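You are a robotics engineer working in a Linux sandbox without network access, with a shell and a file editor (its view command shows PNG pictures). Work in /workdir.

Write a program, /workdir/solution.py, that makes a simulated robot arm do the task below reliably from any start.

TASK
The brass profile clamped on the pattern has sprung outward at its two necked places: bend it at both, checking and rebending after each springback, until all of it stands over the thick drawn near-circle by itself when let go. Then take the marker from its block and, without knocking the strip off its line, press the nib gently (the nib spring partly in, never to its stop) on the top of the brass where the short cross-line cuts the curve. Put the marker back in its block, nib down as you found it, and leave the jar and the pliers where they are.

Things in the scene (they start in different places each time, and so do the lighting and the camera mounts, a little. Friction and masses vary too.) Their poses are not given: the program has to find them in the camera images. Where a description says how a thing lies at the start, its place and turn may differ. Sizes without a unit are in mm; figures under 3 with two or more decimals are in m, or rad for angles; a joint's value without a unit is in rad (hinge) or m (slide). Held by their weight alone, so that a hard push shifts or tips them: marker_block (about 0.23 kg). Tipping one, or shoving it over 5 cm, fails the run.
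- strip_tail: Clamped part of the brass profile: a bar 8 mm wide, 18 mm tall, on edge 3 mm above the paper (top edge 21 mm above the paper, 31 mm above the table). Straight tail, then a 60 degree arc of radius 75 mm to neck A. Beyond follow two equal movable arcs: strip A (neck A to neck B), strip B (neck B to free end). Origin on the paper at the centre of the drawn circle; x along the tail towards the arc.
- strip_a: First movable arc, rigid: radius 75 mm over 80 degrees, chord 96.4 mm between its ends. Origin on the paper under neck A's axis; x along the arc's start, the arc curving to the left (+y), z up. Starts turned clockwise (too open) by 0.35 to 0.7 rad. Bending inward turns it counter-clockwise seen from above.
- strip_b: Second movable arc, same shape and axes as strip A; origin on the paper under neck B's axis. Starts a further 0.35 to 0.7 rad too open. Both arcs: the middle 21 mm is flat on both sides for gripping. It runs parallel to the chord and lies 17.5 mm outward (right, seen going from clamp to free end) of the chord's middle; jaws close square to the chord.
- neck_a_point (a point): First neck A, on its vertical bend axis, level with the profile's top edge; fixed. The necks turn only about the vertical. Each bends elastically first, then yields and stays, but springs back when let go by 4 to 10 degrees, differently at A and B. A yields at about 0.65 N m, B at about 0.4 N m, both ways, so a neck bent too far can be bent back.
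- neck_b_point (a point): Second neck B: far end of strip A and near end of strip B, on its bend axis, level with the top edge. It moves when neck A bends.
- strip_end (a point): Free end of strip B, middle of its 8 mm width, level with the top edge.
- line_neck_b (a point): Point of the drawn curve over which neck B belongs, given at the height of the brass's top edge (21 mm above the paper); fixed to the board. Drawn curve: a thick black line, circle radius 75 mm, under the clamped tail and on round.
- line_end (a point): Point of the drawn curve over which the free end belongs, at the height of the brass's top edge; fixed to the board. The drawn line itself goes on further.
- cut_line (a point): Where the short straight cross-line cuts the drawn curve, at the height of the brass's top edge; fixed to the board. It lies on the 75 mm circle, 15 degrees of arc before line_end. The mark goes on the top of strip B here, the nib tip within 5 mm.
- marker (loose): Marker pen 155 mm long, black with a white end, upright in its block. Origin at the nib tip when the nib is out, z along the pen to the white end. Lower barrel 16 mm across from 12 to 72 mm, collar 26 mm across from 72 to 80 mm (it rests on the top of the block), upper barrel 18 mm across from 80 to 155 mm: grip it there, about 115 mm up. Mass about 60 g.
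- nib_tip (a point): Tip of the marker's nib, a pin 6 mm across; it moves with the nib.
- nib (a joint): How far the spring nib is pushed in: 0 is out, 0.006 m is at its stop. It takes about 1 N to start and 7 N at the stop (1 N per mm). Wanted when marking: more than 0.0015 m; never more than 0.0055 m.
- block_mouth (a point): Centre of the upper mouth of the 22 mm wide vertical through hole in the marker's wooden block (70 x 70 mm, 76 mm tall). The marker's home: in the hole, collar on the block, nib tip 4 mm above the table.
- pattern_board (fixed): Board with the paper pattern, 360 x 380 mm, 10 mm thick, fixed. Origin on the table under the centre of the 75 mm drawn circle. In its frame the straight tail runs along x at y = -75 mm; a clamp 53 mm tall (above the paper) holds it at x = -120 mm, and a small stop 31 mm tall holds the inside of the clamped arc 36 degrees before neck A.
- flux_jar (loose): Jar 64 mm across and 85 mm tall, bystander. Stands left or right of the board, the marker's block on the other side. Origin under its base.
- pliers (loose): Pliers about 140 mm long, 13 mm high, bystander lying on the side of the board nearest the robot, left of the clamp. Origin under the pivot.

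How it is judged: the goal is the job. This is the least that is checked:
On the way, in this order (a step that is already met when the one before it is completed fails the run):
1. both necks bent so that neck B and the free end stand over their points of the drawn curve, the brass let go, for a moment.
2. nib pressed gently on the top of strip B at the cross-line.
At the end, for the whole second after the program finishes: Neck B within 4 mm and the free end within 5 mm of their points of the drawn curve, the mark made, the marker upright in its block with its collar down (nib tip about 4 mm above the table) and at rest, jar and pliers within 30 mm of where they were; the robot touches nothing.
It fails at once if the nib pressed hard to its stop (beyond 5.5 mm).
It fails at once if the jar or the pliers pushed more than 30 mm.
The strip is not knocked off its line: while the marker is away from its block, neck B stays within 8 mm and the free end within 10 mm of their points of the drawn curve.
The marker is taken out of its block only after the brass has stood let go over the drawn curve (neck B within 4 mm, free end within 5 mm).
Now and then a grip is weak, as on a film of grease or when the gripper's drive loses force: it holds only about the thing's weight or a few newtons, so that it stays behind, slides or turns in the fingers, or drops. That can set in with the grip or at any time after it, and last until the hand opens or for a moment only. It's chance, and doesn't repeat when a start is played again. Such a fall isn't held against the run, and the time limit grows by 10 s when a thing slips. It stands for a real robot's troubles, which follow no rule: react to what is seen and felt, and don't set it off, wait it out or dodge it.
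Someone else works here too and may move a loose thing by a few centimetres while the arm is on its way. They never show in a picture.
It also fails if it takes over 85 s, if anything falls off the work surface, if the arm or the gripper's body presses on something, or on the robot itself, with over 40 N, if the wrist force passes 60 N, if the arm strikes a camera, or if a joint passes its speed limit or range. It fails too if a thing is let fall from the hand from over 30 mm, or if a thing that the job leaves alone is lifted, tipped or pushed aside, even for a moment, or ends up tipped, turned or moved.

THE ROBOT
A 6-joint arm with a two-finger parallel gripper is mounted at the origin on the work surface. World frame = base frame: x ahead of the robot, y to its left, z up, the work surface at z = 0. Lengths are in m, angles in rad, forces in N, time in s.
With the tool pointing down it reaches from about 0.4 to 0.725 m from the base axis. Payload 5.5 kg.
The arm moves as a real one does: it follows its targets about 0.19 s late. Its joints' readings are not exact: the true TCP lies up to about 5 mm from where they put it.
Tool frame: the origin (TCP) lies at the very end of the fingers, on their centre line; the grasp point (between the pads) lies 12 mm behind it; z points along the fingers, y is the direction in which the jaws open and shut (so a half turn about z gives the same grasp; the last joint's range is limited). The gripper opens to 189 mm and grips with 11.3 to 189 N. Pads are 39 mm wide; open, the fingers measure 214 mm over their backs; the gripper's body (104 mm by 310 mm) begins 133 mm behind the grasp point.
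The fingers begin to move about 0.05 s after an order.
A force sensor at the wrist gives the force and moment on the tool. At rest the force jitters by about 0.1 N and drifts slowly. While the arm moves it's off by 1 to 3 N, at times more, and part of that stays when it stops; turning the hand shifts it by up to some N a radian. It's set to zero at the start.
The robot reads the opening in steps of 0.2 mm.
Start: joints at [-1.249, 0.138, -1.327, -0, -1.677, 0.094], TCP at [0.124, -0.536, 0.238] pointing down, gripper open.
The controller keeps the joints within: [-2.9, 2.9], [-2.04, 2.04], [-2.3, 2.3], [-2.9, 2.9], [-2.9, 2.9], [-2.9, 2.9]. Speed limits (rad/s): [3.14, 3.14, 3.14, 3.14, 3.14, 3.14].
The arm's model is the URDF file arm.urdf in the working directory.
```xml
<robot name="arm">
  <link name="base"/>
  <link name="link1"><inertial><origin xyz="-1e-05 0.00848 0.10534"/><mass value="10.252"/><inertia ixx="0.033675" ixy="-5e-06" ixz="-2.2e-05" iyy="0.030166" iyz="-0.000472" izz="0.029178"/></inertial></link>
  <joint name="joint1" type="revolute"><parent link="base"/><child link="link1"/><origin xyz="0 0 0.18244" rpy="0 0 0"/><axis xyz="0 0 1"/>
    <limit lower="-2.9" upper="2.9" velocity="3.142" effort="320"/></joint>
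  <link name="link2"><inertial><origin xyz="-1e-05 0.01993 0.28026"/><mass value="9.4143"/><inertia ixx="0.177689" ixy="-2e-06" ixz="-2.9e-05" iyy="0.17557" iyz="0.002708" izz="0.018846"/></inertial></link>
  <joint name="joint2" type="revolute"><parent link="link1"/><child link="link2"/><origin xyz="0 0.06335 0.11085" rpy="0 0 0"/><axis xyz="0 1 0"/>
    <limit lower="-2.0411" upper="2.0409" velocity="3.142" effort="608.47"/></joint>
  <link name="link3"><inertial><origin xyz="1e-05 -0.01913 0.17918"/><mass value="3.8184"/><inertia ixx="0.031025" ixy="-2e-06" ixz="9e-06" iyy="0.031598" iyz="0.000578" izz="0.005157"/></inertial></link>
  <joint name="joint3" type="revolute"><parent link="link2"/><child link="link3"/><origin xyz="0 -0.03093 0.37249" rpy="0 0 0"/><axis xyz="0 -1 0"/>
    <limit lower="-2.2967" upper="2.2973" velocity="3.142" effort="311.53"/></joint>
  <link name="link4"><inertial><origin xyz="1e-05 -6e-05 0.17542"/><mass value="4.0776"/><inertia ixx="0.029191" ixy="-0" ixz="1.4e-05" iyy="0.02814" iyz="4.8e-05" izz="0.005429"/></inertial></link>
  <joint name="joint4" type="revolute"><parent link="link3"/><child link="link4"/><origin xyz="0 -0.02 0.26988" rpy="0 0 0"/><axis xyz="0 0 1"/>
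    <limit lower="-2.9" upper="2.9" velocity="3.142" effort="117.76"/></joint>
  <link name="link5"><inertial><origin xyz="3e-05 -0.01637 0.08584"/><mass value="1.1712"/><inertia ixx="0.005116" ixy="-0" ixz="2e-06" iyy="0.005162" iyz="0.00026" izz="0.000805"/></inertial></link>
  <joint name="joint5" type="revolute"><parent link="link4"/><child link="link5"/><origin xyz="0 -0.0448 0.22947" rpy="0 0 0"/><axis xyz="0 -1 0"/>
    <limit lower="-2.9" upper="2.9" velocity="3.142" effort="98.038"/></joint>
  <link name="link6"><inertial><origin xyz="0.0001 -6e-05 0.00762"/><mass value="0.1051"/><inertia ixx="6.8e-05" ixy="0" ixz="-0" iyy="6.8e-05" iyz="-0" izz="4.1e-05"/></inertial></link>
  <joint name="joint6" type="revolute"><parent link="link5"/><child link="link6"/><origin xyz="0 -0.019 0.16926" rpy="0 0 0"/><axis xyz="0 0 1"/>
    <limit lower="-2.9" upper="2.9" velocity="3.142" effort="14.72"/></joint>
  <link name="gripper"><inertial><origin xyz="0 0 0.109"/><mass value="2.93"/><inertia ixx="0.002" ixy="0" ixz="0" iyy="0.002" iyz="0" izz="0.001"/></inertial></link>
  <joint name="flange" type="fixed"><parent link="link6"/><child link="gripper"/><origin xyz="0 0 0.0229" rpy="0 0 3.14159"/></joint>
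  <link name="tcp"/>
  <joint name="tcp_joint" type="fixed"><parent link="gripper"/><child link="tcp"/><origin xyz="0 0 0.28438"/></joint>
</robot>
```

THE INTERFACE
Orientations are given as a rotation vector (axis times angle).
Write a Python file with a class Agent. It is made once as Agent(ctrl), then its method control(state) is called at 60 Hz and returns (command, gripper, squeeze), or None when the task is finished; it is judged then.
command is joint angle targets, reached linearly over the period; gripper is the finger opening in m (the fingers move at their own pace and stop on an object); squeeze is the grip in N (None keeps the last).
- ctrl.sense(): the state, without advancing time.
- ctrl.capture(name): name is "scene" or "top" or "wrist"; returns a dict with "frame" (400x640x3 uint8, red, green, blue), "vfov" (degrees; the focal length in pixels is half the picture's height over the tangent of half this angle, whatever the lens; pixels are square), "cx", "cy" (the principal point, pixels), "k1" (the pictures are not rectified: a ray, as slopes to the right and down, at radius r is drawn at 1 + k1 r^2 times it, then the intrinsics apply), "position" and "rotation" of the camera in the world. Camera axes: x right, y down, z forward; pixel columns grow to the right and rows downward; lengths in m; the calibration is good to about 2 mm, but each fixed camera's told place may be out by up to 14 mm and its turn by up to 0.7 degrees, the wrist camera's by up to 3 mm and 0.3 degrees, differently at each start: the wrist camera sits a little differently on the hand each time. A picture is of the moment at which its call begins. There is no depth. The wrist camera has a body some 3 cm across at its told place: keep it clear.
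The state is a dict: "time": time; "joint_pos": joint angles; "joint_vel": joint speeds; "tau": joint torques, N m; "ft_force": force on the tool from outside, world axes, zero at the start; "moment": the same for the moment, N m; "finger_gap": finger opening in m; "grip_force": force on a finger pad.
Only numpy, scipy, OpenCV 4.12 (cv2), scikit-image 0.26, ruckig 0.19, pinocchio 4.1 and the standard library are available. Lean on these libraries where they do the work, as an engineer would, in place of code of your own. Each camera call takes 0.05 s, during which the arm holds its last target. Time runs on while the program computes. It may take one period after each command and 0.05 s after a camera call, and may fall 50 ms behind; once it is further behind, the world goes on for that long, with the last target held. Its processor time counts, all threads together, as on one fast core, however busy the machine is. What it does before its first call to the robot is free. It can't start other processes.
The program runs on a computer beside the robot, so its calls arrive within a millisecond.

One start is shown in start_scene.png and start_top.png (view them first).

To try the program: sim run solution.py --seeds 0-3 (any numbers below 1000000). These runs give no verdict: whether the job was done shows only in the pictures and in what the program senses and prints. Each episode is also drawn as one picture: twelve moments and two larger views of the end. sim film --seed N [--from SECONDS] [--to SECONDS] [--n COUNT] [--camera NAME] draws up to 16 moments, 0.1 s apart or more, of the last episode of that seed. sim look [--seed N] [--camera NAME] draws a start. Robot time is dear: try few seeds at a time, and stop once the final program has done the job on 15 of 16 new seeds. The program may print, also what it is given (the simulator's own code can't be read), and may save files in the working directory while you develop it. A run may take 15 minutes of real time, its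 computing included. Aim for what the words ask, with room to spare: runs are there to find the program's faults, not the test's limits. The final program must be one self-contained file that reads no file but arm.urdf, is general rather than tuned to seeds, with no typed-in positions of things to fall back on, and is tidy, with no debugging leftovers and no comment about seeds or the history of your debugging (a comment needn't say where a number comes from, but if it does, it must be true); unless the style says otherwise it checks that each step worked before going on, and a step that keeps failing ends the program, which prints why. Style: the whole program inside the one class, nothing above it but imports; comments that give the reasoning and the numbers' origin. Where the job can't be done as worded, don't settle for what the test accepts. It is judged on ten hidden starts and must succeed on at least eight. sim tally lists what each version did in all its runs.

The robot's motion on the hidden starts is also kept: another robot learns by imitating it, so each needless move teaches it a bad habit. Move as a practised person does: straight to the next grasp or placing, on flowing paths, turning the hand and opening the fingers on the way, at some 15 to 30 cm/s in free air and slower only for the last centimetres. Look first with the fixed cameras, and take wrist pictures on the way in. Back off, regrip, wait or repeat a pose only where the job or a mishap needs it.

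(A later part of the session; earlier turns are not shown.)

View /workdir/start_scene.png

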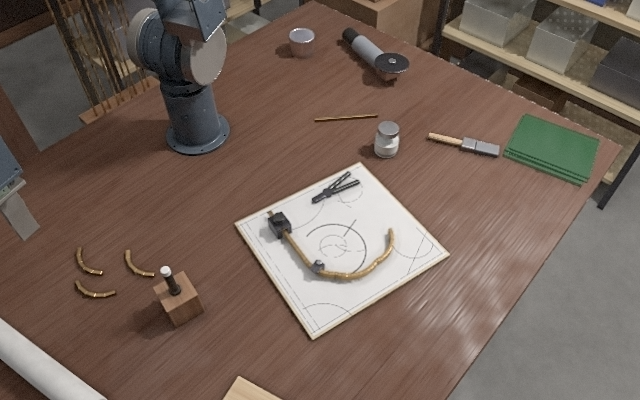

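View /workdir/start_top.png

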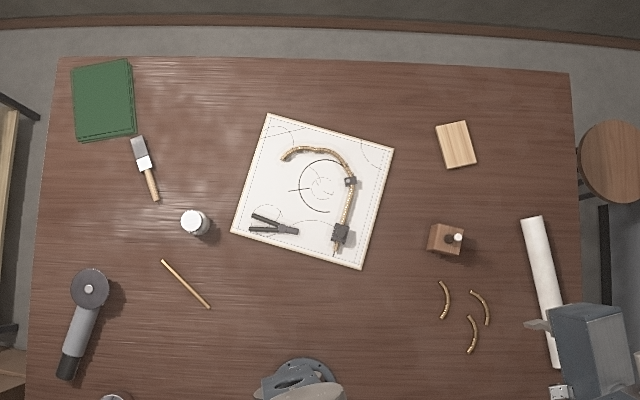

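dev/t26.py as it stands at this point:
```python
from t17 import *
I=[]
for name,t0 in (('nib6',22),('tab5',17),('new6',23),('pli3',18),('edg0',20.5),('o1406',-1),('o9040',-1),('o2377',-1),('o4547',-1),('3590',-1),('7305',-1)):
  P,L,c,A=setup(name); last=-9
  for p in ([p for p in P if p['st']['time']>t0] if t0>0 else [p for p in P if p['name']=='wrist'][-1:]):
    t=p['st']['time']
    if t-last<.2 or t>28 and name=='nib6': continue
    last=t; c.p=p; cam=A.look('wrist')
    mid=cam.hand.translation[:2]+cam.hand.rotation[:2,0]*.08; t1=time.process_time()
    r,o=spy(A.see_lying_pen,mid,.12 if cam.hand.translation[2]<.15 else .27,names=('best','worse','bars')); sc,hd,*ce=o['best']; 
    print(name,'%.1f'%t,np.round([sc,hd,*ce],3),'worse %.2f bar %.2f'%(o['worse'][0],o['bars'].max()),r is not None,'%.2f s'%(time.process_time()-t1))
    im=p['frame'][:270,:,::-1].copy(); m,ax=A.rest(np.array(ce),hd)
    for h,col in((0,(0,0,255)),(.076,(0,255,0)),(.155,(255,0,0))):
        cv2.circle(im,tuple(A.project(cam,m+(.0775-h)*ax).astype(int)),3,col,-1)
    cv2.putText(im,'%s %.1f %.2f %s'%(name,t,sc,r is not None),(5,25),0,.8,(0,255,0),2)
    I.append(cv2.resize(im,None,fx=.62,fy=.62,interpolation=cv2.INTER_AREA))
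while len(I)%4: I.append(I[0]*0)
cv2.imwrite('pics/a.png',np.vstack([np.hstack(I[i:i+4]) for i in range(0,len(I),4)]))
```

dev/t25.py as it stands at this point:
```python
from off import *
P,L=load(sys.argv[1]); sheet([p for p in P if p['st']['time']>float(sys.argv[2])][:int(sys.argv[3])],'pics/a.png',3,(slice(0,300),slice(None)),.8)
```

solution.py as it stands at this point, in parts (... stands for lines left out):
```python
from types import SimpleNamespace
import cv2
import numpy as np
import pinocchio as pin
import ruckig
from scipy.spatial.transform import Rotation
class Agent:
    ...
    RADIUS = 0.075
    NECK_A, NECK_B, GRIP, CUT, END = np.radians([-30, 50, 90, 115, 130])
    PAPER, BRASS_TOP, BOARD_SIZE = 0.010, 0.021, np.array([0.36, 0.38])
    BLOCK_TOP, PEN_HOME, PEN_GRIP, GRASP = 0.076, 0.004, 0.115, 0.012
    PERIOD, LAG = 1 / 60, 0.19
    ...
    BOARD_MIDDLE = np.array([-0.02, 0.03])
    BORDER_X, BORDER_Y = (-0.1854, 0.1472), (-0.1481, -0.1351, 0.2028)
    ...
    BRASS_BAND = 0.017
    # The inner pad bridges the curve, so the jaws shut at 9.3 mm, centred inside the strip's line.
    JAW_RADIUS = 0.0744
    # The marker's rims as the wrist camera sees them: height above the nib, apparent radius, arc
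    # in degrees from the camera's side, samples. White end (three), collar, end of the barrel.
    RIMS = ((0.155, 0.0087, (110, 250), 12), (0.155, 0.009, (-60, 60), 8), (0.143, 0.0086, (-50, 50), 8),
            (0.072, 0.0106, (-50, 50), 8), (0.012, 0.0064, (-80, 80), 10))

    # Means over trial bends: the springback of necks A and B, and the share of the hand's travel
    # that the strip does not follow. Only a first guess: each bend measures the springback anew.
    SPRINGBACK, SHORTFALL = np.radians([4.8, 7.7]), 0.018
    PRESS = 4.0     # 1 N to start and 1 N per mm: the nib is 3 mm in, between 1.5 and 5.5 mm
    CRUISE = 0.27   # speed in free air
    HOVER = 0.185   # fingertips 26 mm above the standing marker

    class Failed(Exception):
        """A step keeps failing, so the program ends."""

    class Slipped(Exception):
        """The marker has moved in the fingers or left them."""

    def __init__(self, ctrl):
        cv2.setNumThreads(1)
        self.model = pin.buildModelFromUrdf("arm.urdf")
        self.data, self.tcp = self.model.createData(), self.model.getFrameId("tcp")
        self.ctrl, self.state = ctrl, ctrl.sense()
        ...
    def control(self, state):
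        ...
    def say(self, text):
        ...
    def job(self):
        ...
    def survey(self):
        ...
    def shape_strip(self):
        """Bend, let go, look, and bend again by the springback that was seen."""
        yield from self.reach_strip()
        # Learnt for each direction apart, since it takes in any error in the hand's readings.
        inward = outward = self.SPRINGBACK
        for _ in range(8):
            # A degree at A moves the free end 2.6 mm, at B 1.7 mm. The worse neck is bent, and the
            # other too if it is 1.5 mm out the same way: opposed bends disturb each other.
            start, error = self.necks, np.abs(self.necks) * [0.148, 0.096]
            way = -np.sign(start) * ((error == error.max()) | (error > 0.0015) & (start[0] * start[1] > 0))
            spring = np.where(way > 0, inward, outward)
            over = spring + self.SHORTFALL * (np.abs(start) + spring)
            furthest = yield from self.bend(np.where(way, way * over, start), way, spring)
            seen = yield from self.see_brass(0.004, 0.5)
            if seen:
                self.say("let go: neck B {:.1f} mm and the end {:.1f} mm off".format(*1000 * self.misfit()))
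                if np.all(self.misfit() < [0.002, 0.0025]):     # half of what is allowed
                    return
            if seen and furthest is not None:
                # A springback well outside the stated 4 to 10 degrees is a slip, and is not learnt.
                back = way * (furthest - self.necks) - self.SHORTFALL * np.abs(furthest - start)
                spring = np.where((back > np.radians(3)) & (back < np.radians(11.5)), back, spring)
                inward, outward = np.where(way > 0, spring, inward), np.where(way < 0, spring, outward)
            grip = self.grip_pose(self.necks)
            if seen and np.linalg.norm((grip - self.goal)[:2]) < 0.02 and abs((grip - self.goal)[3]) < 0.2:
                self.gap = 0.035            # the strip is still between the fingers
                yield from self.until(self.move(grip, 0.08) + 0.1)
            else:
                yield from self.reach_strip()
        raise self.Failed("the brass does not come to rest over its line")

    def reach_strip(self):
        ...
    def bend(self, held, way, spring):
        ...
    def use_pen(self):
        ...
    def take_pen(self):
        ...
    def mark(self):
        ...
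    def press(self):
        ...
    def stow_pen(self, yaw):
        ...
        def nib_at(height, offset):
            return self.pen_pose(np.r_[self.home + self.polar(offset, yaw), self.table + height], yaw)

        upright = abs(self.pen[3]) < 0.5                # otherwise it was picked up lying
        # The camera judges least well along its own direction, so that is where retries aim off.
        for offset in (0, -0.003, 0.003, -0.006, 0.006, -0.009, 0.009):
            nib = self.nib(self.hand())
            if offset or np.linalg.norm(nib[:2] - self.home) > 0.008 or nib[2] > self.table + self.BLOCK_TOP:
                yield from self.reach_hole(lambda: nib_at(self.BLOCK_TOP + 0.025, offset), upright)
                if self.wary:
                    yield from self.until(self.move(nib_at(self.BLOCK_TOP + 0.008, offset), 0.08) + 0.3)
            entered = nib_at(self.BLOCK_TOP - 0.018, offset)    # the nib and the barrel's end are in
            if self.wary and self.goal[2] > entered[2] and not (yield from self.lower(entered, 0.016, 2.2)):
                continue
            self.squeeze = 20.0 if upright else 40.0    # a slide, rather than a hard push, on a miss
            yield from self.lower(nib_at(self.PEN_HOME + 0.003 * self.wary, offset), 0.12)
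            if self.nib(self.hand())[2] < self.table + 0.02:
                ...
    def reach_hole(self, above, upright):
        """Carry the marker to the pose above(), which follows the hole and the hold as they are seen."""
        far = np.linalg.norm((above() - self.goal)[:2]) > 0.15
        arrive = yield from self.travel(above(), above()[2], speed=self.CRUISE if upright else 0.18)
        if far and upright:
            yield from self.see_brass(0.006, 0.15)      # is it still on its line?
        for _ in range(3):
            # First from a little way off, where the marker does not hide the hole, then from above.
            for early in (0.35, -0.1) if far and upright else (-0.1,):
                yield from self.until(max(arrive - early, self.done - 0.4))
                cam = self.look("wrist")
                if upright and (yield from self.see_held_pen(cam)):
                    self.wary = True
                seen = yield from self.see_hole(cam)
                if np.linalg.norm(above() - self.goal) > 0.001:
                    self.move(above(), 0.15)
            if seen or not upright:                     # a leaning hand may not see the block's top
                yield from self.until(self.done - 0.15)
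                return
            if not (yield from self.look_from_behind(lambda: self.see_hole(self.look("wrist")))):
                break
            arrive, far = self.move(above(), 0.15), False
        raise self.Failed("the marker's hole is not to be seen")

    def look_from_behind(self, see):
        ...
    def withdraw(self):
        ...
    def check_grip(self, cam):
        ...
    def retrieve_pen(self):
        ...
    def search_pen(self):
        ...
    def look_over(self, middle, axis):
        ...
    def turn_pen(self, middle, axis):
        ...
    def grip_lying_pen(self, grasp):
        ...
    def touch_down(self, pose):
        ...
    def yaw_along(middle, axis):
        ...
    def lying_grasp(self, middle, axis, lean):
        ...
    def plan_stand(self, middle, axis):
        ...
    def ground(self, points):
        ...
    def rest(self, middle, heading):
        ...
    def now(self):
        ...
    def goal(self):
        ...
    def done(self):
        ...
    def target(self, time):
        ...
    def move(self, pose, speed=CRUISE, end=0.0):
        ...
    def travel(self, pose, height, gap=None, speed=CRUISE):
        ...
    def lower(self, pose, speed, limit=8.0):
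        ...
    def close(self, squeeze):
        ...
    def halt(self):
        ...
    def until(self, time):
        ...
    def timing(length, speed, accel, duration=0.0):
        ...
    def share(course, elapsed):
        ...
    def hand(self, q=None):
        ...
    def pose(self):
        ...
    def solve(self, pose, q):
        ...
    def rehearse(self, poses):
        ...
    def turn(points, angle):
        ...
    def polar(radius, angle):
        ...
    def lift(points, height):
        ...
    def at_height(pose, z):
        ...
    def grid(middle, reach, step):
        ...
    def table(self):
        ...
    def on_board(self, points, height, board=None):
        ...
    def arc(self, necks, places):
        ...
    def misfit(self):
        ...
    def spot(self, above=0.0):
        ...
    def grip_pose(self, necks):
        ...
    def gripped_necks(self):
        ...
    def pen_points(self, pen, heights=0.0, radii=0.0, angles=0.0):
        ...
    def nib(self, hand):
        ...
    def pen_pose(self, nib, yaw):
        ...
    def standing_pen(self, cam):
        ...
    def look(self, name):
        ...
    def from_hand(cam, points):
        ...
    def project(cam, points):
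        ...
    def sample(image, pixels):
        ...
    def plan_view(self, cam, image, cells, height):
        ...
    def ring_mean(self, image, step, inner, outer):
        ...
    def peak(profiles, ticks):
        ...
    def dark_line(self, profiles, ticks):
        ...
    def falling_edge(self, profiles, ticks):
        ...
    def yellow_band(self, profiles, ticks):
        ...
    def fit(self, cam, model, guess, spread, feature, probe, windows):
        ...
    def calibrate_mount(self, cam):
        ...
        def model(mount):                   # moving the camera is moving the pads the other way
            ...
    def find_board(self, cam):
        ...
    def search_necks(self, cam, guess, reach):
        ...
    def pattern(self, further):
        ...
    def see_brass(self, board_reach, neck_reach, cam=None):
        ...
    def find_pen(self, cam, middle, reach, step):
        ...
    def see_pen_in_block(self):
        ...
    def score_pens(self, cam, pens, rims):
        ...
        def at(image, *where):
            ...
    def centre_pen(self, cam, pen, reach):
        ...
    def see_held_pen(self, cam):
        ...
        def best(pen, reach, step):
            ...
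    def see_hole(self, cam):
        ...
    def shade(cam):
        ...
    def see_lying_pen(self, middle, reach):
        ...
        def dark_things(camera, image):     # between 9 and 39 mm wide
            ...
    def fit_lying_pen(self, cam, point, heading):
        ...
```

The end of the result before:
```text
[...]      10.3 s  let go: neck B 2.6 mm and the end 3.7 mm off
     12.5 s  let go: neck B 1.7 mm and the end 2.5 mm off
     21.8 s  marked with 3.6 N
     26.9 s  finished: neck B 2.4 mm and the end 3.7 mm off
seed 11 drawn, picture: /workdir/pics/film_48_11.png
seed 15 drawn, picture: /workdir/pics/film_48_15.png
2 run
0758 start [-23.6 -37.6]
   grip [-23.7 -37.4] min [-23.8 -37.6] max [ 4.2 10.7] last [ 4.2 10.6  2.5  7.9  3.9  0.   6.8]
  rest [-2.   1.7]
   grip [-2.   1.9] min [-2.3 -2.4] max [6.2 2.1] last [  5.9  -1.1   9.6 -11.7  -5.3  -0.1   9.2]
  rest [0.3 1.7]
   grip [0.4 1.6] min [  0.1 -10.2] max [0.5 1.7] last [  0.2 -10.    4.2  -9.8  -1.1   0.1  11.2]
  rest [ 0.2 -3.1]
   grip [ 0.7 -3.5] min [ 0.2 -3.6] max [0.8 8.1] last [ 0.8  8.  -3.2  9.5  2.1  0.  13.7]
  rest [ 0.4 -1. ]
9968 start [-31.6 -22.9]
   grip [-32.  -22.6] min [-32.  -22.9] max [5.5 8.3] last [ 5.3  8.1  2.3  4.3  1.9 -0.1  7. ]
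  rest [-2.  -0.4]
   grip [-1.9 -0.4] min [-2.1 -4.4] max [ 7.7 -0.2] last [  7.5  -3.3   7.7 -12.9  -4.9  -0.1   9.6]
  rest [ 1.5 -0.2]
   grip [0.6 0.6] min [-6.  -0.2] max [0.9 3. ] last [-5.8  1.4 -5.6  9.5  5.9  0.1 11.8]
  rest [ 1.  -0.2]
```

```bash
cd /workdir && python - <<'E'
s=open('solution.py').read()
def rep(a,b):
    global s
    assert s.count(a)==1,(s.count(a),a); s=s.replace(a,b)
rep('''                # A springback well outside the stated 4 to 10 degrees is a slip, and is not learnt.
                back = way * (furthest - self.necks) - self.SHORTFALL * np.abs(furthest - start)
                spring = np.where((back > np.radians(3)) & (back < np.radians(11.5)), back, spring)
''','''                # One measurement scatters by half a degree or more, so it is blended in. One well
                # outside the stated 4 to 10 degrees is a slip, and is not learnt.
                back = way * (furthest - self.necks) - self.SHORTFALL * np.abs(furthest - start)
                spring = spring + 0.6 * (back - spring) * (np.abs(np.degrees(back) - 7) < 4.5)
''')
rep('''    # Means over trial bends: the springback of necks A and B, and the share of the hand's travel
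    # that the strip does not follow. Only a first guess: each bend measures the springback anew.
''','''    # Means over trial bends: the springback of necks A and B, and the share of its travel by which
    # a bend falls short besides. Only a first guess: each bend measures the springback anew.
''')
rep('''    # Lean''' if False else '''"""The marker has moved in the fingers or left them."""''','''"""The hold on the marker has gone wrong, and is to be made good."""''')
open('solution.py','w').write(s)
E
sed -n 262,310p solution.py; awk 'length>125{print FILENAME": "FNR": "length}' solution.py; python -m pyflakes solution.py 2>&1 | head
```

```text
            if np.any(miss > [0.003, 0.0015]):
                self.move(np.r_[self.home, self.goal[2:]], 0.15)
            # The arm must have stopped sinking, or it would press the collar on the block.
            yield from self.until(self.done + 0.15)
            self.base[2] += 0.0005
            width = yield from self.close(40.0)
            cam = self.look("wrist")
            pen = self.centre_pen(cam, self.standing_pen(cam), 0.012) * [1, 0, 1, 1]    # jaws centre it
            if 0.015 < width < 0.02 and abs(pen[0]) < 0.008:
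                self.pen, self.pushed, self.wary = pen, 0.0, False
                self.home = self.nib(cam.hand)[:2]
                return
            self.gap = 0.09
            yield from self.until(self.now + 0.25)
        raise self.Failed("could not grip the marker")

    def mark(self):
        """Draw the marker out and bring it down on the strip, watching that it stays put in the hand."""
        up = self.move(self.at_height(self.goal, self.goal[2] + 0.1), 0.2)     # nib 28 mm over the block
        # Setting off upward, the sticking joints pull the hand 3 mm towards the base. Aiming half
        # of that outward, once the target is off the block, keeps the barrel within its play.
        yield from self.until(self.now + 0.16)
        self.base[:2] *= 1 + 0.0015 / np.linalg.norm(self.base[:2])
        yield from self.until(up - 0.35)
        yield from self.check_grip(self.look("wrist"))
        yaw = self.goal[3]
        arrive = self.move(self.at_height(self.pen_pose(self.spot(), yaw), self.goal[2]))
        yield from self.until(arrive - 0.3)
        yield from self.check_grip(self.look("wrist"))
        self.move(self.pen_pose(self.spot(0.03), yaw), 0.15)
        yield from self.until(arrive + 0.05)
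        cam = self.look("wrist")
        yield from self.check_grip(cam)
        if not ((yield from self.see_brass(0.006, 0.05, cam)) or (yield from self.see_brass(0.012, 0.15))):
            raise self.Failed("the strip is not to be seen under the marker")
        yield from self.until(self.move(self.pen_pose(self.spot(0.009), yaw), 0.1) - 0.1)
        yield from self.press()

    def press(self):
        """Servo on the nib's force: the strip's height is not known well enough to go by travel."""
        surface, give_up = self.spot()[2], self.now + 5
        readings, steady = [], 0
        while steady < 12:
            height = self.nib(self.hand())[2] - surface
            # The sensor's error depends on the motion, so its zero is taken while creeping down,
            # just before the nib can touch.
            if height > 0.004 or not readings:
                readings.append(self.force[2])
            push = self.force[2] - np.median(readings[-10:])
solution.py: 534: 132
solution.py: 704: 126
solution.py: 705: 126
solution.py: 926: 127
solution.py: 1025: 126
```

```bash
cd /workdir && python - <<'E'
s=open('solution.py').read()
def rep(a,b):
    global s
    assert s.count(a)==1,(s.count(a),a); s=s.replace(a,b)
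rep('''            entered = nib_at(self.BLOCK_TOP - 0.018, offset)    # the nib and the barrel's end are in
            if self.wary and''','''            entered = nib_at(self.BLOCK_TOP - 0.018, offset)    # the nib and the barrel's end are in
            # In doubt it feels its way, stopping on 2.2 N so that the nib cannot reach its stop.
            if self.wary and''')
rep('''            yield from self.lower(nib_at(self.PEN_HOME + 0.003 * self.wary, offset), 0.12)
''','''            seated = nib_at(self.PEN_HOME + 0.003 * self.wary, offset)
            if self.goal[2] > seated[2]:
                yield from self.lower(seated, 0.12)
''')
open('solution.py','w').write(s)
E
awk 'length>118{print FNR": "$0}' solution.py; sed -n '/def see_hole/,$p' solution.py
```

```text
191:             if not 0.006 < width < 0.013 or abs(self.state["finger_gap"] - width) > 0.003 or np.linalg.norm(load) > 38:
202:             aim, due = (start + (held - start) * self.share(course, self.now - began - delay) for delay in (0, self.LAG))
455:         down = np.r_[place[:2] + self.turn(self.goal[:2] - middle[:2], turn), place[2] - 0.005, self.goal[3] + turn, 0]
537:         return np.r_[middle, levels.min() + slope * (weight_at - 0.0775)], np.r_[self.polar(1, heading), slope] / np.hypot(1, slope)
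707:         point = self.arc(necks, np.array([self.GRIP]))[0] - self.polar(self.RADIUS - self.JAW_RADIUS, self.GRIP + necks.sum())
708:         return np.r_[self.board[:2] + self.turn(point, self.board[3]), self.board[2] + 0.0075, self.board[3] + necks.sum(), 0]
724:         return np.stack(np.broadcast_arrays(x + flat[..., 0], y + radii * np.sin(angles), flat[..., 1] - self.GRASP), -1)
910:         necks, good = self.fit(cam, lambda k: [self.on_board(self.arc(k, places + d), self.BRASS_BAND) for d in (0, 0.01)],
929:         score = np.maximum(white - 0.15, 0) * np.maximum(collar, 0) * self.plan_view(cam, cam.clear, cells, self.table + 0.155)
957:             return self.sample(image, self.project(cam, self.from_hand(cam, self.pen_points(pens.T[..., None], *where))))
1004:         hole, good = self.fit(cam, lambda c: [self.lift(c + self.polar(0.011, around - d), height) for d in (0, 0.01)],
1028:         dark = dark_things(cam, self.shade(cam)) * np.where(old < 0.3, 1, 0.25) * self.plan_view(cam, cam.clear, cells, level)
1037:         worse, best = sorted(self.fit_lying_pen(cam, np.r_[cells[i, j], level], headings[k] + turn) for turn in (0, np.pi))
1045:         outline += [(69, s * 6, 62, s * 6) for s in (-1, 1)] + [(a, s * 7, a, 0) for a in (70, 72, 74) for s in (-1, 1)]
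    def see_hole(self, cam):
        """Update home from the empty hole, a dark disc in wood; returns whether it was seen."""
        height, step = self.table + self.BLOCK_TOP, 0.002
        cells = self.grid(self.home, 0.09, step)
        red = np.log(cam.image[..., 0] + 15)
        top = self.plan_view(cam, red, cells, height)
        wood = self.plan_view(cam, cam.image[..., 0] - cam.image[..., 2], cells, height)
        dark = self.ring_mean(top, step, 0.012, 0.016) - self.ring_mean(top, step, 0, 0.01)
        score = np.maximum(dark, 0) * np.clip(self.ring_mean(wood, step, 0.013, 0.03) / 50, 0, 1)
        yield
        around = np.linspace(2 * np.pi, 0, 40, endpoint=False)
        hole, good = self.fit(cam, lambda c: [self.lift(c + self.polar(0.011, around - d), height) for d in (0, 0.01)],
                              cells[np.unravel_index(score.argmax(), score.shape)], np.full(2, 0.005),
                              red, self.falling_edge, (4, 3))
        if score.max() < 0.2 or good.sum() < 14:        # from above, the marker hides half the rim
            return False
        self.home = hole
        return True

    @staticmethod
    def shade(cam):
        """Near 0 on the black barrel; 1 on wood and brass, by hue even in shadow, and on paper."""
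        red, blue = cam.image[..., 0], cam.image[..., 2]
        return np.minimum((red - blue) / (red + blue + 20) / 0.15 + np.maximum(blue - 55, 0) / 90, 1)

    def see_lying_pen(self, middle, reach):
        """Middle and axis of the fallen marker within `reach` of `middle`, or None."""
        def dark_things(camera, image):     # between 9 and 39 mm wide
            view = cv2.morphologyEx(self.plan_view(camera, image, cells, level), cv2.MORPH_CLOSE, np.ones((3, 3)))
            return np.minimum(cv2.morphologyEx(view, cv2.MORPH_BLACKHAT, np.ones((13, 13))), 0.5)

        cam, step, level = self.look("wrist"), 0.003, self.table + 0.02
        cells, around = self.grid(middle, reach, step), self.grid(0, 0.07, step)
        # The pliers make a dark bar too, but they were there at the survey, to within 15 mm.
        old = cv2.dilate(dark_things(self.top, np.log(self.top.image[..., 2] + 60)), np.ones((11, 11)))
        dark = dark_things(cam, self.shade(cam)) * np.where(old < 0.3, 1, 0.25) * self.plan_view(cam, cam.clear, cells, level)
        headings = np.linspace(0, np.pi, 36, endpoint=False)
        bars = [np.float32((np.abs(self.turn(around, -heading)) < [0.065, 0.007]).all(-1)) for heading in headings]
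        bars = np.array([cv2.filter2D(dark, -1, bar / bar.sum(), borderType=cv2.BORDER_CONSTANT) for bar in bars])
        k, i, j = np.unravel_index(bars.argmax(), bars.shape)
        if bars.max() < 0.15:
            return None
        yield
        # In trials a marker in full view scored over 0.2, and fitted clearly better one way round.
        worse, best = sorted(self.fit_lying_pen(cam, np.r_[cells[i, j], level], headings[k] + turn) for turn in (0, np.pi))
        return self.rest(np.array(best[2:]), best[1]) if best[0] > max(0.15, 1.2 * worse[0]) else None

    def fit_lying_pen(self, cam, point, heading):
        """Refine a lying marker's middle and heading; returns its score, heading and x, y."""
        # Steps from light to dark, each as (along, across) outside and inside, in mm from the middle:
        # the barrels' sides, the shoulder and the sides of the nib, and the white end.
        outline = [(a, s * 11, a, s * 6) for a in np.r_[-60:-5:9, 12:62:8] for s in (-1, 1)]
        outline += [(69, s * 6, 62, s * 6) for s in (-1, 1)] + [(a, s * 7, a, 0) for a in (70, 72, 74) for s in (-1, 1)]
        end = [(a, c, a + 9, c) for a in (-73, -69) for c in (-4, 0, 4)]
        features = (self.shade(cam), outline), (np.log(cam.image[..., 2] + 20), end)
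        for span, fine, turn in (((0.048, 0.009), 0.003, 0.12), (0.006, 0.0015, 0.04), (0.002, 0.0005, 0.012)):
            # One picture gives no depth, but the marker must rest on what is known to be there.
            rested, axis = self.rest(point[:2], heading)
            point = cam.place + (point - cam.place) * (rested[2] - cam.place[2]) / (point[2] - cam.place[2])
            shifts = self.lift(self.turn(self.grid(0, span, fine).reshape(-1, 2), heading), 0)
            turns, scores = np.linspace(-turn, turn, 9), 1
            for feature, steps in features:
                steps = np.reshape(steps, (-1, 2)) / 1000
                flat = self.turn(steps * [np.hypot(*axis[:2]), 1], heading + turns[:, None])
                models = self.lift(flat, 0) + steps[:, :1] * [0, 0, axis[2]]
                values = self.sample(feature, self.project(cam, point + shifts[:, None, None] + models))
                scores = scores * np.maximum(np.clip(values[..., ::2] - values[..., 1::2], -0.9, 0.9).mean(-1), 0)
            i, j = np.unravel_index(scores.argmax(), scores.shape)
            point, heading = point + shifts[i], heading + turns[j]
        return scores.max(), heading, *point[:2]
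```

```bash
cd /workdir && python - <<'E'
s=open('solution.py').read()
def rep(a,b):
    global s
    assert s.count(a)==1,(s.count(a),a); s=s.replace(a,b)
rep('''            if not 0.006 < width < 0.013 or abs(self.state["finger_gap"] - width) > 0.003 or np.linalg.norm(load) > 38:
''','''            holding = 0.006 < width < 0.013 and abs(self.state["finger_gap"] - width) < 0.003
            if not holding or np.linalg.norm(load) > 38:    # a sound bend took up to 25 N in trials
''')
rep('''            aim, due = (start + (held - start) * self.share(course, self.now - began - delay) for delay in (0, self.LAG))
''','''            aim, due = (start + (held - start) * self.share(course, self.now - began - lag) for lag in (0, self.LAG))
''')
rep('''        down = np.r_[place[:2] + self.turn(self.goal[:2] - middle[:2], turn), place[2] - 0.005, self.goal[3] + turn, 0]
''','''        hand = place[:2] + self.turn(self.goal[:2] - middle[:2], turn)
        down = np.r_[hand, place[2] - 0.005, self.goal[3] + turn, 0]
''')
rep('''        return np.r_[middle, levels.min() + slope * (weight_at - 0.0775)], np.r_[self.polar(1, heading), slope] / np.hypot(1, slope)
''','''        axis = np.r_[self.polar(1, heading), slope] / np.hypot(1, slope)
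        return np.r_[middle, levels.min() + slope * (weight_at - 0.0775)], axis
''')
rep('''        point = self.arc(necks, np.array([self.GRIP]))[0] - self.polar(self.RADIUS - self.JAW_RADIUS, self.GRIP + necks.sum())
        return np.r_[self.board[:2] + self.turn(point, self.board[3]), self.board[2] + 0.0075, self.board[3] + necks.sum(), 0]
''','''        inward = self.polar(self.JAW_RADIUS - self.RADIUS, self.GRIP + necks.sum())
        point = self.board[:2] + self.turn(self.arc(necks, np.array([self.GRIP]))[0] + inward, self.board[3])
        return np.r_[point, self.board[2] + 0.0075, self.board[3] + necks.sum(), 0]
''')
rep('''        return np.stack(np.broadcast_arrays(x + flat[..., 0], y + radii * np.sin(angles), flat[..., 1] - self.GRASP), -1)
''','''        points = np.broadcast_arrays(x + flat[..., 0], y + radii * np.sin(angles), flat[..., 1] - self.GRASP)
        return np.stack(points, -1)
''')
rep('''        necks, good = self.fit(cam, lambda k: [self.on_board(self.arc(k, places + d), self.BRASS_BAND) for d in (0, 0.01)],
                               necks, np.full(2, 0.1), yellow, self.yellow_band, (12, 10))
''','''        necks, good = self.fit(
            cam, lambda k: [self.on_board(self.arc(k, places + d), self.BRASS_BAND) for d in (0, 0.01)],
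            necks, np.full(2, 0.1), yellow, self.yellow_band, (12, 10))
''')
rep('''        score = np.maximum(white - 0.15, 0) * np.maximum(collar, 0) * self.plan_view(cam, cam.clear, cells, self.table + 0.155)
''','''        in_view = self.plan_view(cam, cam.clear, cells, self.table + 0.155)
        score = np.maximum(white - 0.15, 0) * np.maximum(collar, 0) * in_view
''')
rep('''            return self.sample(image, self.project(cam, self.from_hand(cam, self.pen_points(pens.T[..., None], *where))))
''','''            points = self.from_hand(cam, self.pen_points(pens.T[..., None], *where))
            return self.sample(image, self.project(cam, points))
''')
rep('''        hole, good = self.fit(cam, lambda c: [self.lift(c + self.polar(0.011, around - d), height) for d in (0, 0.01)],
                              cells[np.unravel_index(score.argmax(), score.shape)], np.full(2, 0.005),
                              red, self.falling_edge, (4, 3))
''','''        hole, good = self.fit(
            cam, lambda c: [self.lift(c + self.polar(0.011, around - d), height) for d in (0, 0.01)],
            cells[np.unravel_index(score.argmax(), score.shape)], np.full(2, 0.005), red, self.falling_edge, (4, 3))
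''')
rep('''        dark = dark_things(cam, self.shade(cam)) * np.where(old < 0.3, 1, 0.25) * self.plan_view(cam, cam.clear, cells, level)
''','''        dark = dark_things(cam, self.shade(cam)) * np.where(old < 0.3, 1, 0.25)
        dark *= self.plan_view(cam, cam.clear, cells, level)
''')
rep('''        worse, best = sorted(self.fit_lying_pen(cam, np.r_[cells[i, j], level], headings[k] + turn) for turn in (0, np.pi))
''','''        point = np.r_[cells[i, j], level]
        worse, best = sorted(self.fit_lying_pen(cam, point, headings[k] + turn) for turn in (0, np.pi))
''')
rep('''        outline += [(69, s * 6, 62, s * 6) for s in (-1, 1)] + [(a, s * 7, a, 0) for a in (70, 72, 74) for s in (-1, 1)]
''','''        outline += [(69, s * 6, 62, s * 6) for s in (-1, 1)]
        outline += [(a, s * 7, a, 0) for a in (70, 72, 74) for s in (-1, 1)]
''')
rep("# a leaning hand may not see the block's top","# a leaning hand has no better view to try")
open('solution.py','w').write(s)
E
python dev/t26.py | sed -n '2p;5p;11p;25p'; sim run solution.py --seeds 100-103
```

```text
nib6 24.9 [0.348 4.372 0.533 0.323] worse 0.24 bar 0.41 True 0.30 s
tab5 17.1 [ 0.306  6.139  0.398 -0.318] worse 0.07 bar 0.35 True 0.59 s
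seed 100: ran (24.58 s, 0.17 s of it while the program computed)
  peaks (forces smoothed over 0.04 s; joint_speed as a share of its limit): {'wrist_N': 17.21, 'joint_speed': 0.36}
  printed:
      8.3 s  let go: neck B 2.3 mm and the end 3.6 mm off
     10.6 s  let go: neck B 0.3 mm and the end 0.6 mm off
     18.6 s  marked with 3.7 N
     23.3 s  finished: neck B 1.2 mm and the end 2.3 mm off
seed 101: ran (29.36 s, 0.07 s of it while the program computed)
  peaks (forces smoothed over 0.04 s; joint_speed as a share of its limit): {'wrist_N': 13.35, 'joint_speed': 0.39}
  printed:
      8.2 s  let go: neck B 0.2 mm and the end 1.3 mm off
     12.4 s  the grip on the marker has lost its force
     23.5 s  marked with 3.7 N
     28.1 s  finished: neck B 0.7 mm and the end 2.0 mm off
seed 102: ran (22.9 s, 0.27 s of it while the program computed)
  peaks (forces smoothed over 0.04 s; joint_speed as a share of its limit): {'wrist_N': 17.82, 'joint_speed': 0.37}
  printed:
      8.9 s  let go: neck B 0.2 mm and the end 0.2 mm off
     17.1 s  marked with 3.7 N
     21.6 s  finished: neck B 0.5 mm and the end 1.1 mm off
seed 103: ran (23.87 s, 0.08 s of it while the program computed)
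  peaks (forces smoothed over 0.04 s; joint_speed as a share of its limit): {'wrist_N': 19.03, 'joint_speed': 0.35}
  printed:
      8.1 s  let go: neck B 0.0 mm and the end 1.3 mm off
     17.5 s  marked with 3.6 N
     22.6 s  finished: neck B 0.3 mm and the end 0.6 mm off
seed 100 drawn, picture: /workdir/pics/film_52_100.png
seed 101 drawn, picture: /workdir/pics/film_52_101.png
seed 102 drawn, picture: /workdir/pics/film_52_102.png
seed 103 drawn, picture: /workdir/pics/film_52_103.png
4 run
Traceback (most recent call last):
  File "/workdir/dev/t26.py", line 10, in <module>
    r,o=spy(A.see_lying_pen,mid,.12 if cam.hand.translation[2]<.15 else .27,names=('best','worse','bars')); sc,hd,*ce=o['best'];
                                                                                                            ^^^^^^^^^
TypeError: cannot unpack non-iterable NoneType object
```

```bash
cd /workdir && cat > dev/ends.py <<'E'
import sys,glob,cv2,numpy as np
I=[]
for s in sys.argv[1:]:
    f=sorted(glob.glob('pics/film_*_%s.png'%s),key=lambda x:int(x.split('_')[1]))[-1]; im=cv2.imread(f)[675:]
    w=im[60:330,100:500]; t=cv2.resize(im[120:300,790:990],None,fx=1.5,fy=1.5,interpolation=cv2.INTER_CUBIC)
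    x=np.hstack([w,t]); cv2.putText(x,s,(5,25),0,.8,(0,255,0),2); I.append(x)
cv2.imwrite('pics/a.png',np.vstack([np.hstack(I[i:i+2]) for i in range(0,len(I),2)]))
E
python dev/ends.py 100 101 102 103; sim film --seed 102 --from 16.4 --to 17.3 --n 4 --camera scene
```

View /workdir/pics/a.png

```text
picture: /workdir/pics/part_1_102.png
```

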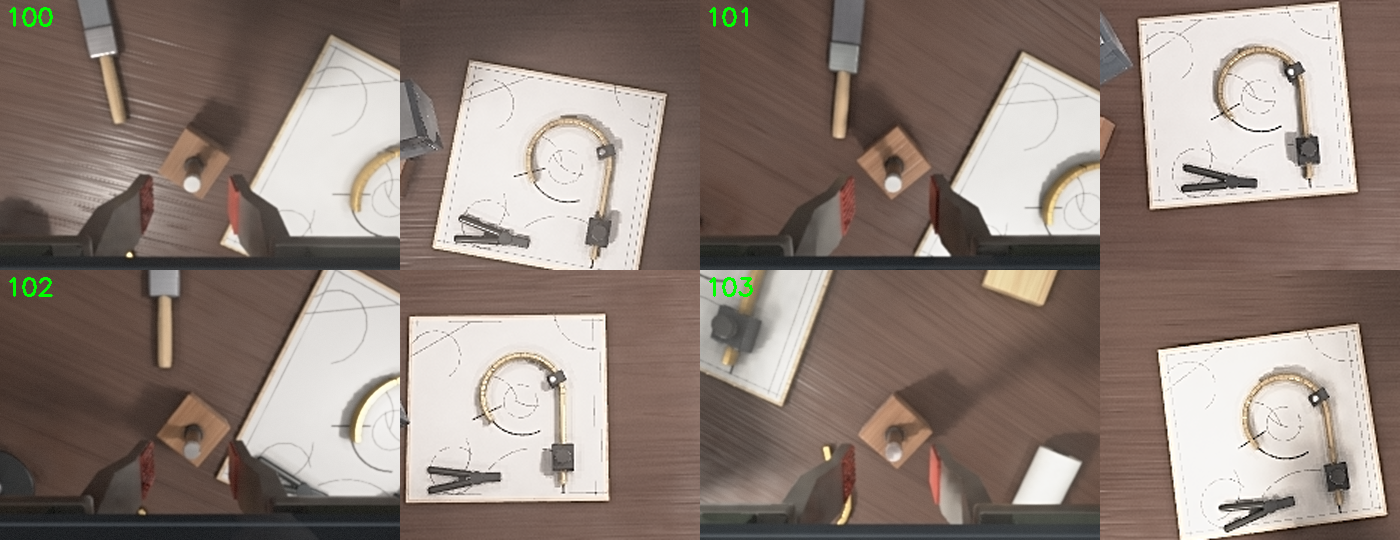

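View /workdir/pics/part_1_102.png

```bash
cd /workdir && sim run solution.py --seeds 104-109 | grep -v drawn
```

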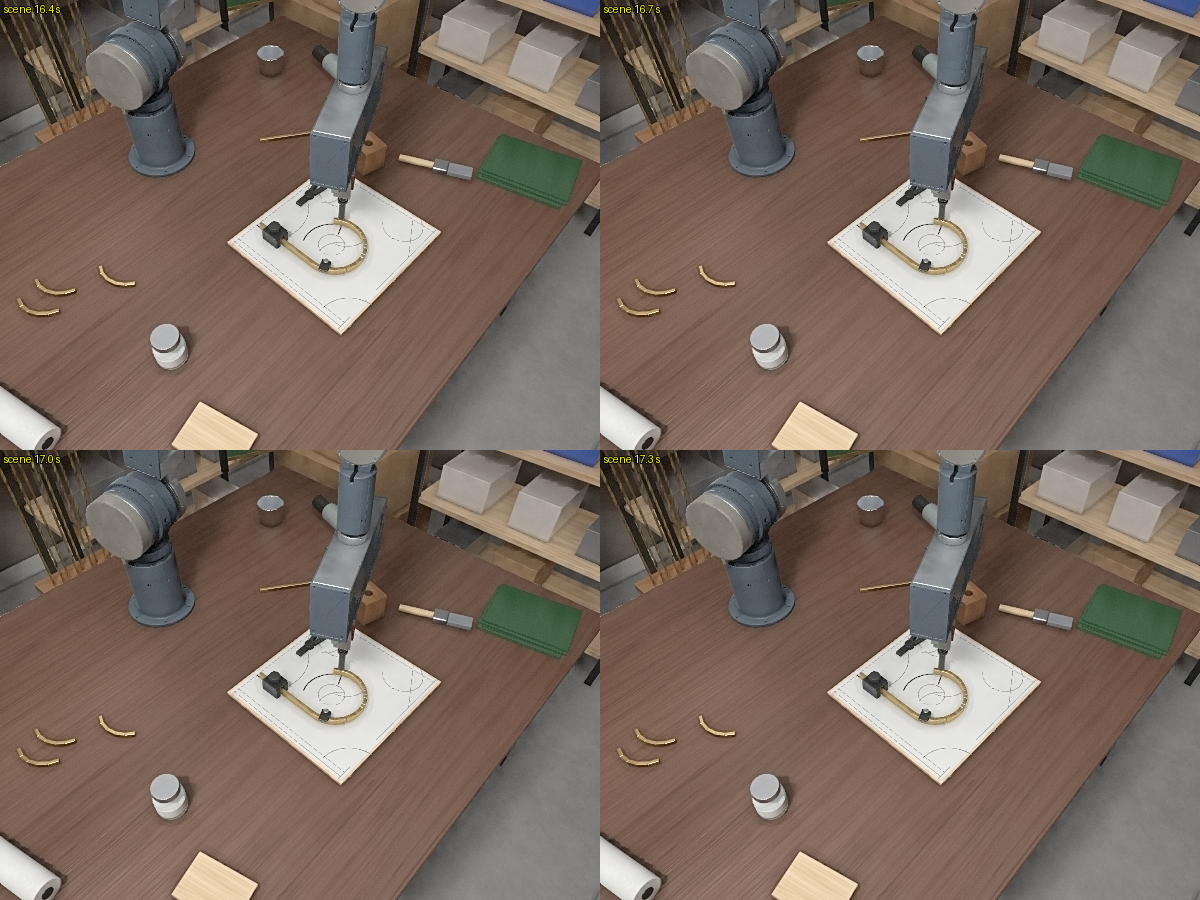

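```text
seed 104: ran (23.83 s, 0.2 s of it while the program computed)
  peaks (forces smoothed over 0.04 s; joint_speed as a share of its limit): {'wrist_N': 19.11, 'joint_speed': 0.4}
  printed:
      8.2 s  let go: neck B 0.8 mm and the end 1.4 mm off
     17.4 s  marked with 3.6 N
     22.5 s  finished: neck B 1.3 mm and the end 2.6 mm off
seed 105: ran (22.42 s, 0.2 s of it while the program computed)
  peaks (forces smoothed over 0.04 s; joint_speed as a share of its limit): {'wrist_N': 18.69, 'joint_speed': 0.38}
  printed:
      8.2 s  let go: neck B 0.3 mm and the end 1.2 mm off
     16.4 s  marked with 3.6 N
     21.1 s  finished: neck B 0.6 mm and the end 1.9 mm off
seed 106: ran (22.67 s, 0.23 s of it while the program computed)
  peaks (forces smoothed over 0.04 s; joint_speed as a share of its limit): {'wrist_N': 17.16, 'joint_speed': 0.35}
  printed:
      8.2 s  let go: neck B 1.1 mm and the end 1.7 mm off
     16.6 s  marked with 3.8 N
     21.4 s  finished: neck B 1.3 mm and the end 2.4 mm off
seed 107: ran (22.69 s, 0.16 s of it while the program computed)
  peaks (forces smoothed over 0.04 s; joint_speed as a share of its limit): {'wrist_N': 15.37, 'joint_speed': 0.36}
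  printed:
      7.9 s  let go: neck B 0.2 mm and the end 0.6 mm off
     16.6 s  marked with 3.6 N
     21.4 s  finished: neck B 0.4 mm and the end 1.5 mm off
seed 108: ran (23.25 s, 0.07 s of it while the program computed)
  peaks (forces smoothed over 0.04 s; joint_speed as a share of its limit): {'wrist_N': 15.38, 'joint_speed': 0.37}
  printed:
      7.7 s  let go: neck B 0.3 mm and the end 1.0 mm off
     16.9 s  marked with 3.6 N
     21.9 s  finished: neck B 0.0 mm and the end 0.1 mm off
seed 109: ran (22.15 s, 0.15 s of it while the program computed)
  peaks (forces smoothed over 0.04 s; joint_speed as a share of its limit): {'wrist_N': 14.29, 'joint_speed': 0.35}
  printed:
      8.1 s  let go: neck B 1.0 mm and the end 1.0 mm off
     16.2 s  marked with 3.6 N
     20.9 s  finished: neck B 1.6 mm and the end 1.8 mm off
6 run
```

```bash
cd /workdir && sim run solution.py --seeds 110-115 | grep -v drawn; python dev/ends.py 104 105 106 107 108 109 110 111 112 113 114 115; sim tally | tail -4
```

View /workdir/pics/a.png

```text
seed 110: ran (21.88 s, 0.18 s of it while the program computed)
  peaks (forces smoothed over 0.04 s; joint_speed as a share of its limit): {'wrist_N': 21.19, 'joint_speed': 0.41}
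  printed:
      8.1 s  let go: neck B 1.4 mm and the end 2.3 mm off
     16.0 s  marked with 3.7 N
     20.6 s  finished: neck B 1.5 mm and the end 2.7 mm off
seed 111: ran (23.7 s, 0.18 s of it while the program computed)
  peaks (forces smoothed over 0.04 s; joint_speed as a share of its limit): {'wrist_N': 13.92, 'joint_speed': 0.35}
  printed:
      8.2 s  let go: neck B 1.3 mm and the end 2.4 mm off
     17.4 s  marked with 3.5 N
     22.4 s  finished: neck B 1.8 mm and the end 3.2 mm off
seed 112: ran (23.78 s, 0.2 s of it while the program computed)
  peaks (forces smoothed over 0.04 s; joint_speed as a share of its limit): {'wrist_N': 16.05, 'joint_speed': 0.38}
  printed:
      7.9 s  let go: neck B 1.2 mm and the end 1.2 mm off
     17.1 s  marked with 3.7 N
     22.5 s  finished: neck B 1.1 mm and the end 1.4 mm off
seed 113: ran (23.07 s, 0.26 s of it while the program computed)
  peaks (forces smoothed over 0.04 s; joint_speed as a share of its limit): {'wrist_N': 13.52, 'joint_speed': 0.39}
  printed:
      8.1 s  let go: neck B 0.8 mm and the end 0.9 mm off
     16.9 s  marked with 3.7 N
     21.8 s  finished: neck B 1.1 mm and the end 1.7 mm off
seed 114: ran (22.55 s, 0.13 s of it while the program computed)
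  peaks (forces smoothed over 0.04 s; joint_speed as a share of its limit): {'wrist_N': 15.56, 'joint_speed': 0.38}
  printed:
      8.1 s  let go: neck B 0.7 mm and the end 1.1 mm off
     16.5 s  marked with 3.7 N
     21.2 s  finished: neck B 1.0 mm and the end 2.0 mm off
seed 115: ran (24.07 s, 0.13 s of it while the program computed)
  peaks (forces smoothed over 0.04 s; joint_speed as a share of its limit): {'wrist_N': 12.98, 'joint_speed': 0.38}
  printed:
      7.7 s  let go: neck B 1.0 mm and the end 1.5 mm off
     17.4 s  marked with 3.7 N
     22.8 s  finished: neck B 1.3 mm and the end 2.1 mm off
6 run
version 19, dev/logged.py: 3 runs, on seeds 11-12,15; peak wrist force 24 N, highest fall 0 mm, largest shift of a thing to be left alone 0 mm
version 20, dev/logged.py: 1 runs, on seeds 11; peak wrist force 22 N, highest fall 0 mm, largest shift of a thing to be left alone 0 mm
version 21, dev/logged.py: 2 runs, on seeds 11,15; peak wrist force 19 N, highest fall 0 mm, largest shift of a thing to be left alone 0 mm
version 22, solution.py as it stands: 16 runs, on seeds 100-115; peak wrist force 21 N, highest fall 2 mm, largest shift of a thing to be left alone 0 mm
```

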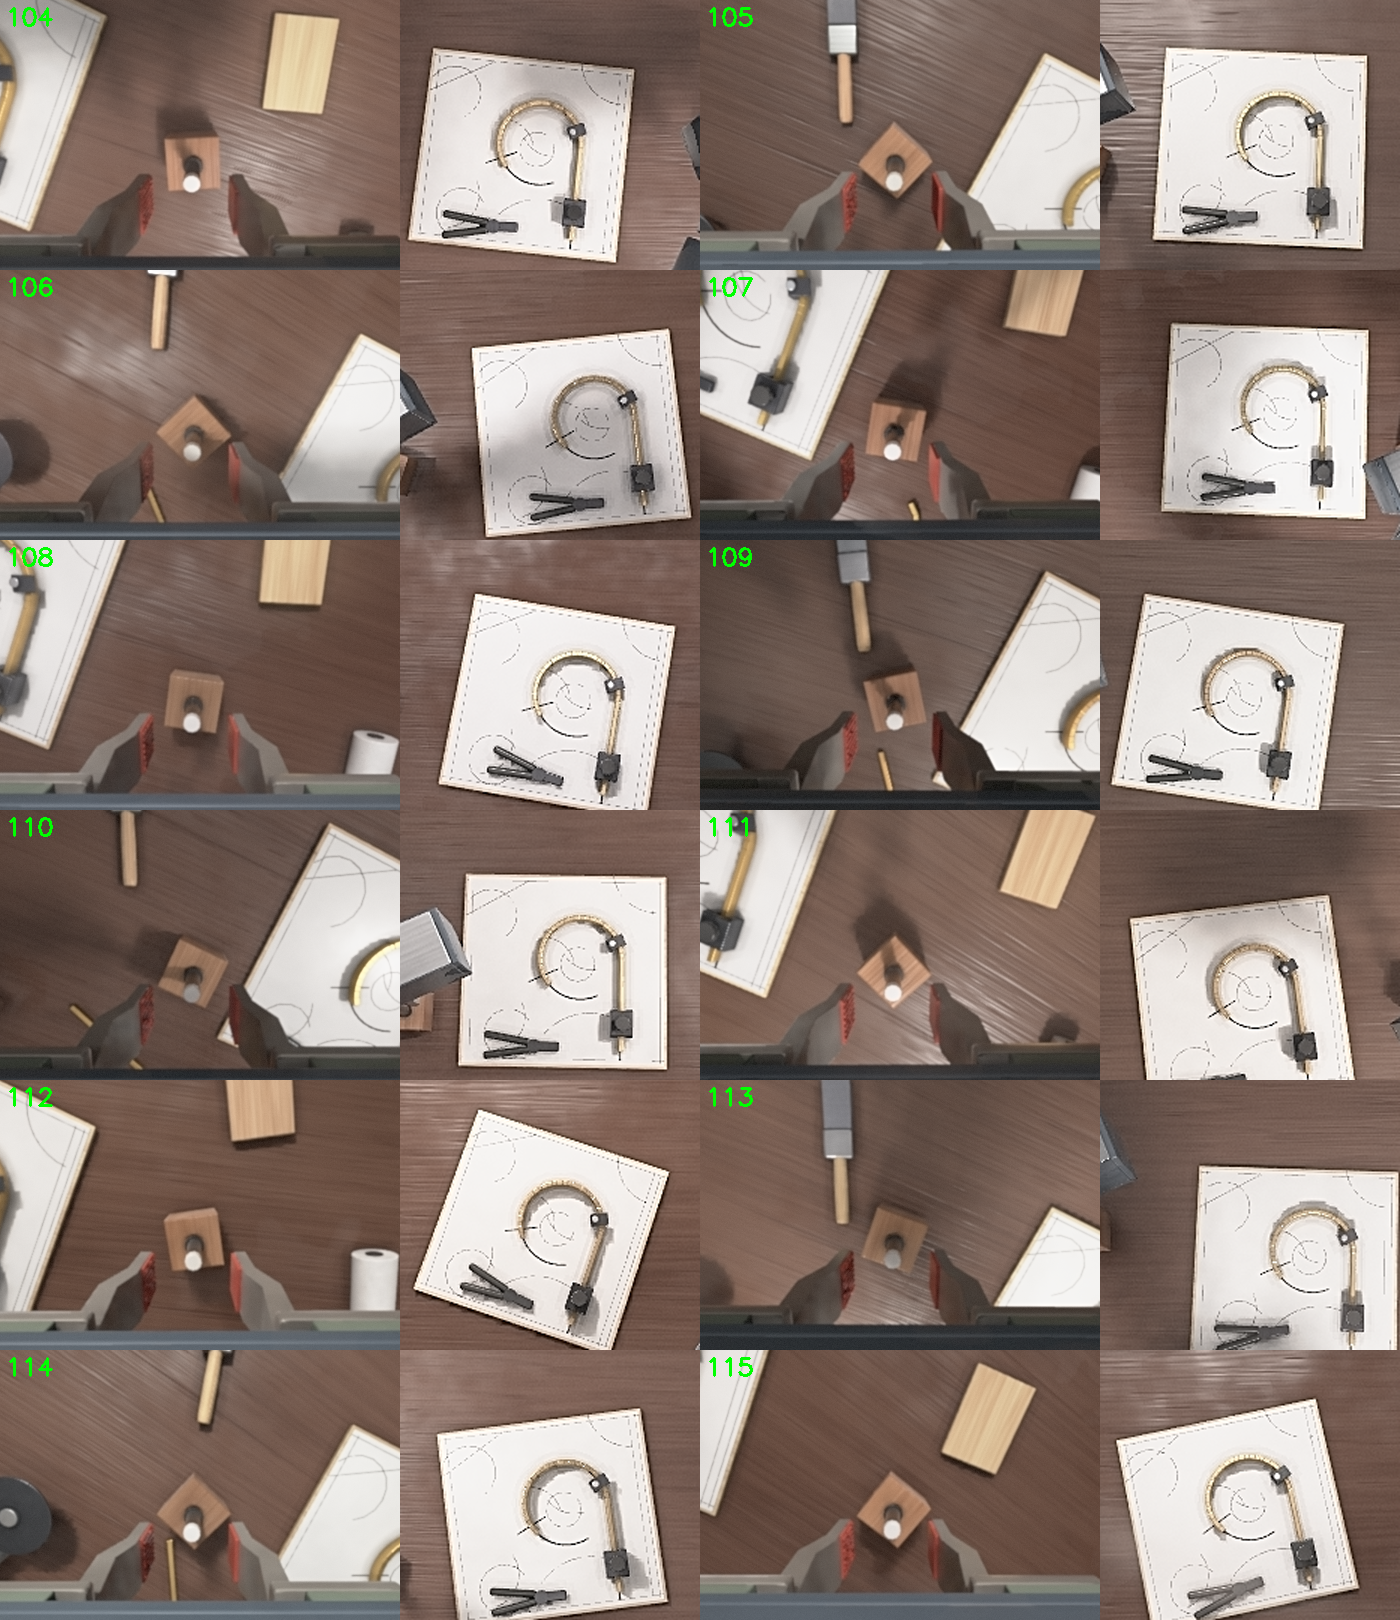

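```bash
cd /workdir && grep -n -i -E "seed|debug|todo|pickle|open\(" solution.py; grep -n -E "^[^ ]" solution.py; grep -c "print(" solution.py; wc -l solution.py; python - <<'E'
import ast,re
s=open('solution.py').read(); t=ast.parse(s)
names=[n.name for n in t.body[-1].body if isinstance(n,ast.FunctionDef)]
print('unused:',[n for n in names if not re.search(r'self\.%s\b'%n,s)])
E
```

```text
1:from types import SimpleNamespace
3:import cv2
4:import numpy as np
5:import pinocchio as pin
6:import ruckig
7:from scipy.spatial.transform import Rotation
10:class Agent:
1
1073 solution.py
unused: ['__init__', 'control']
```

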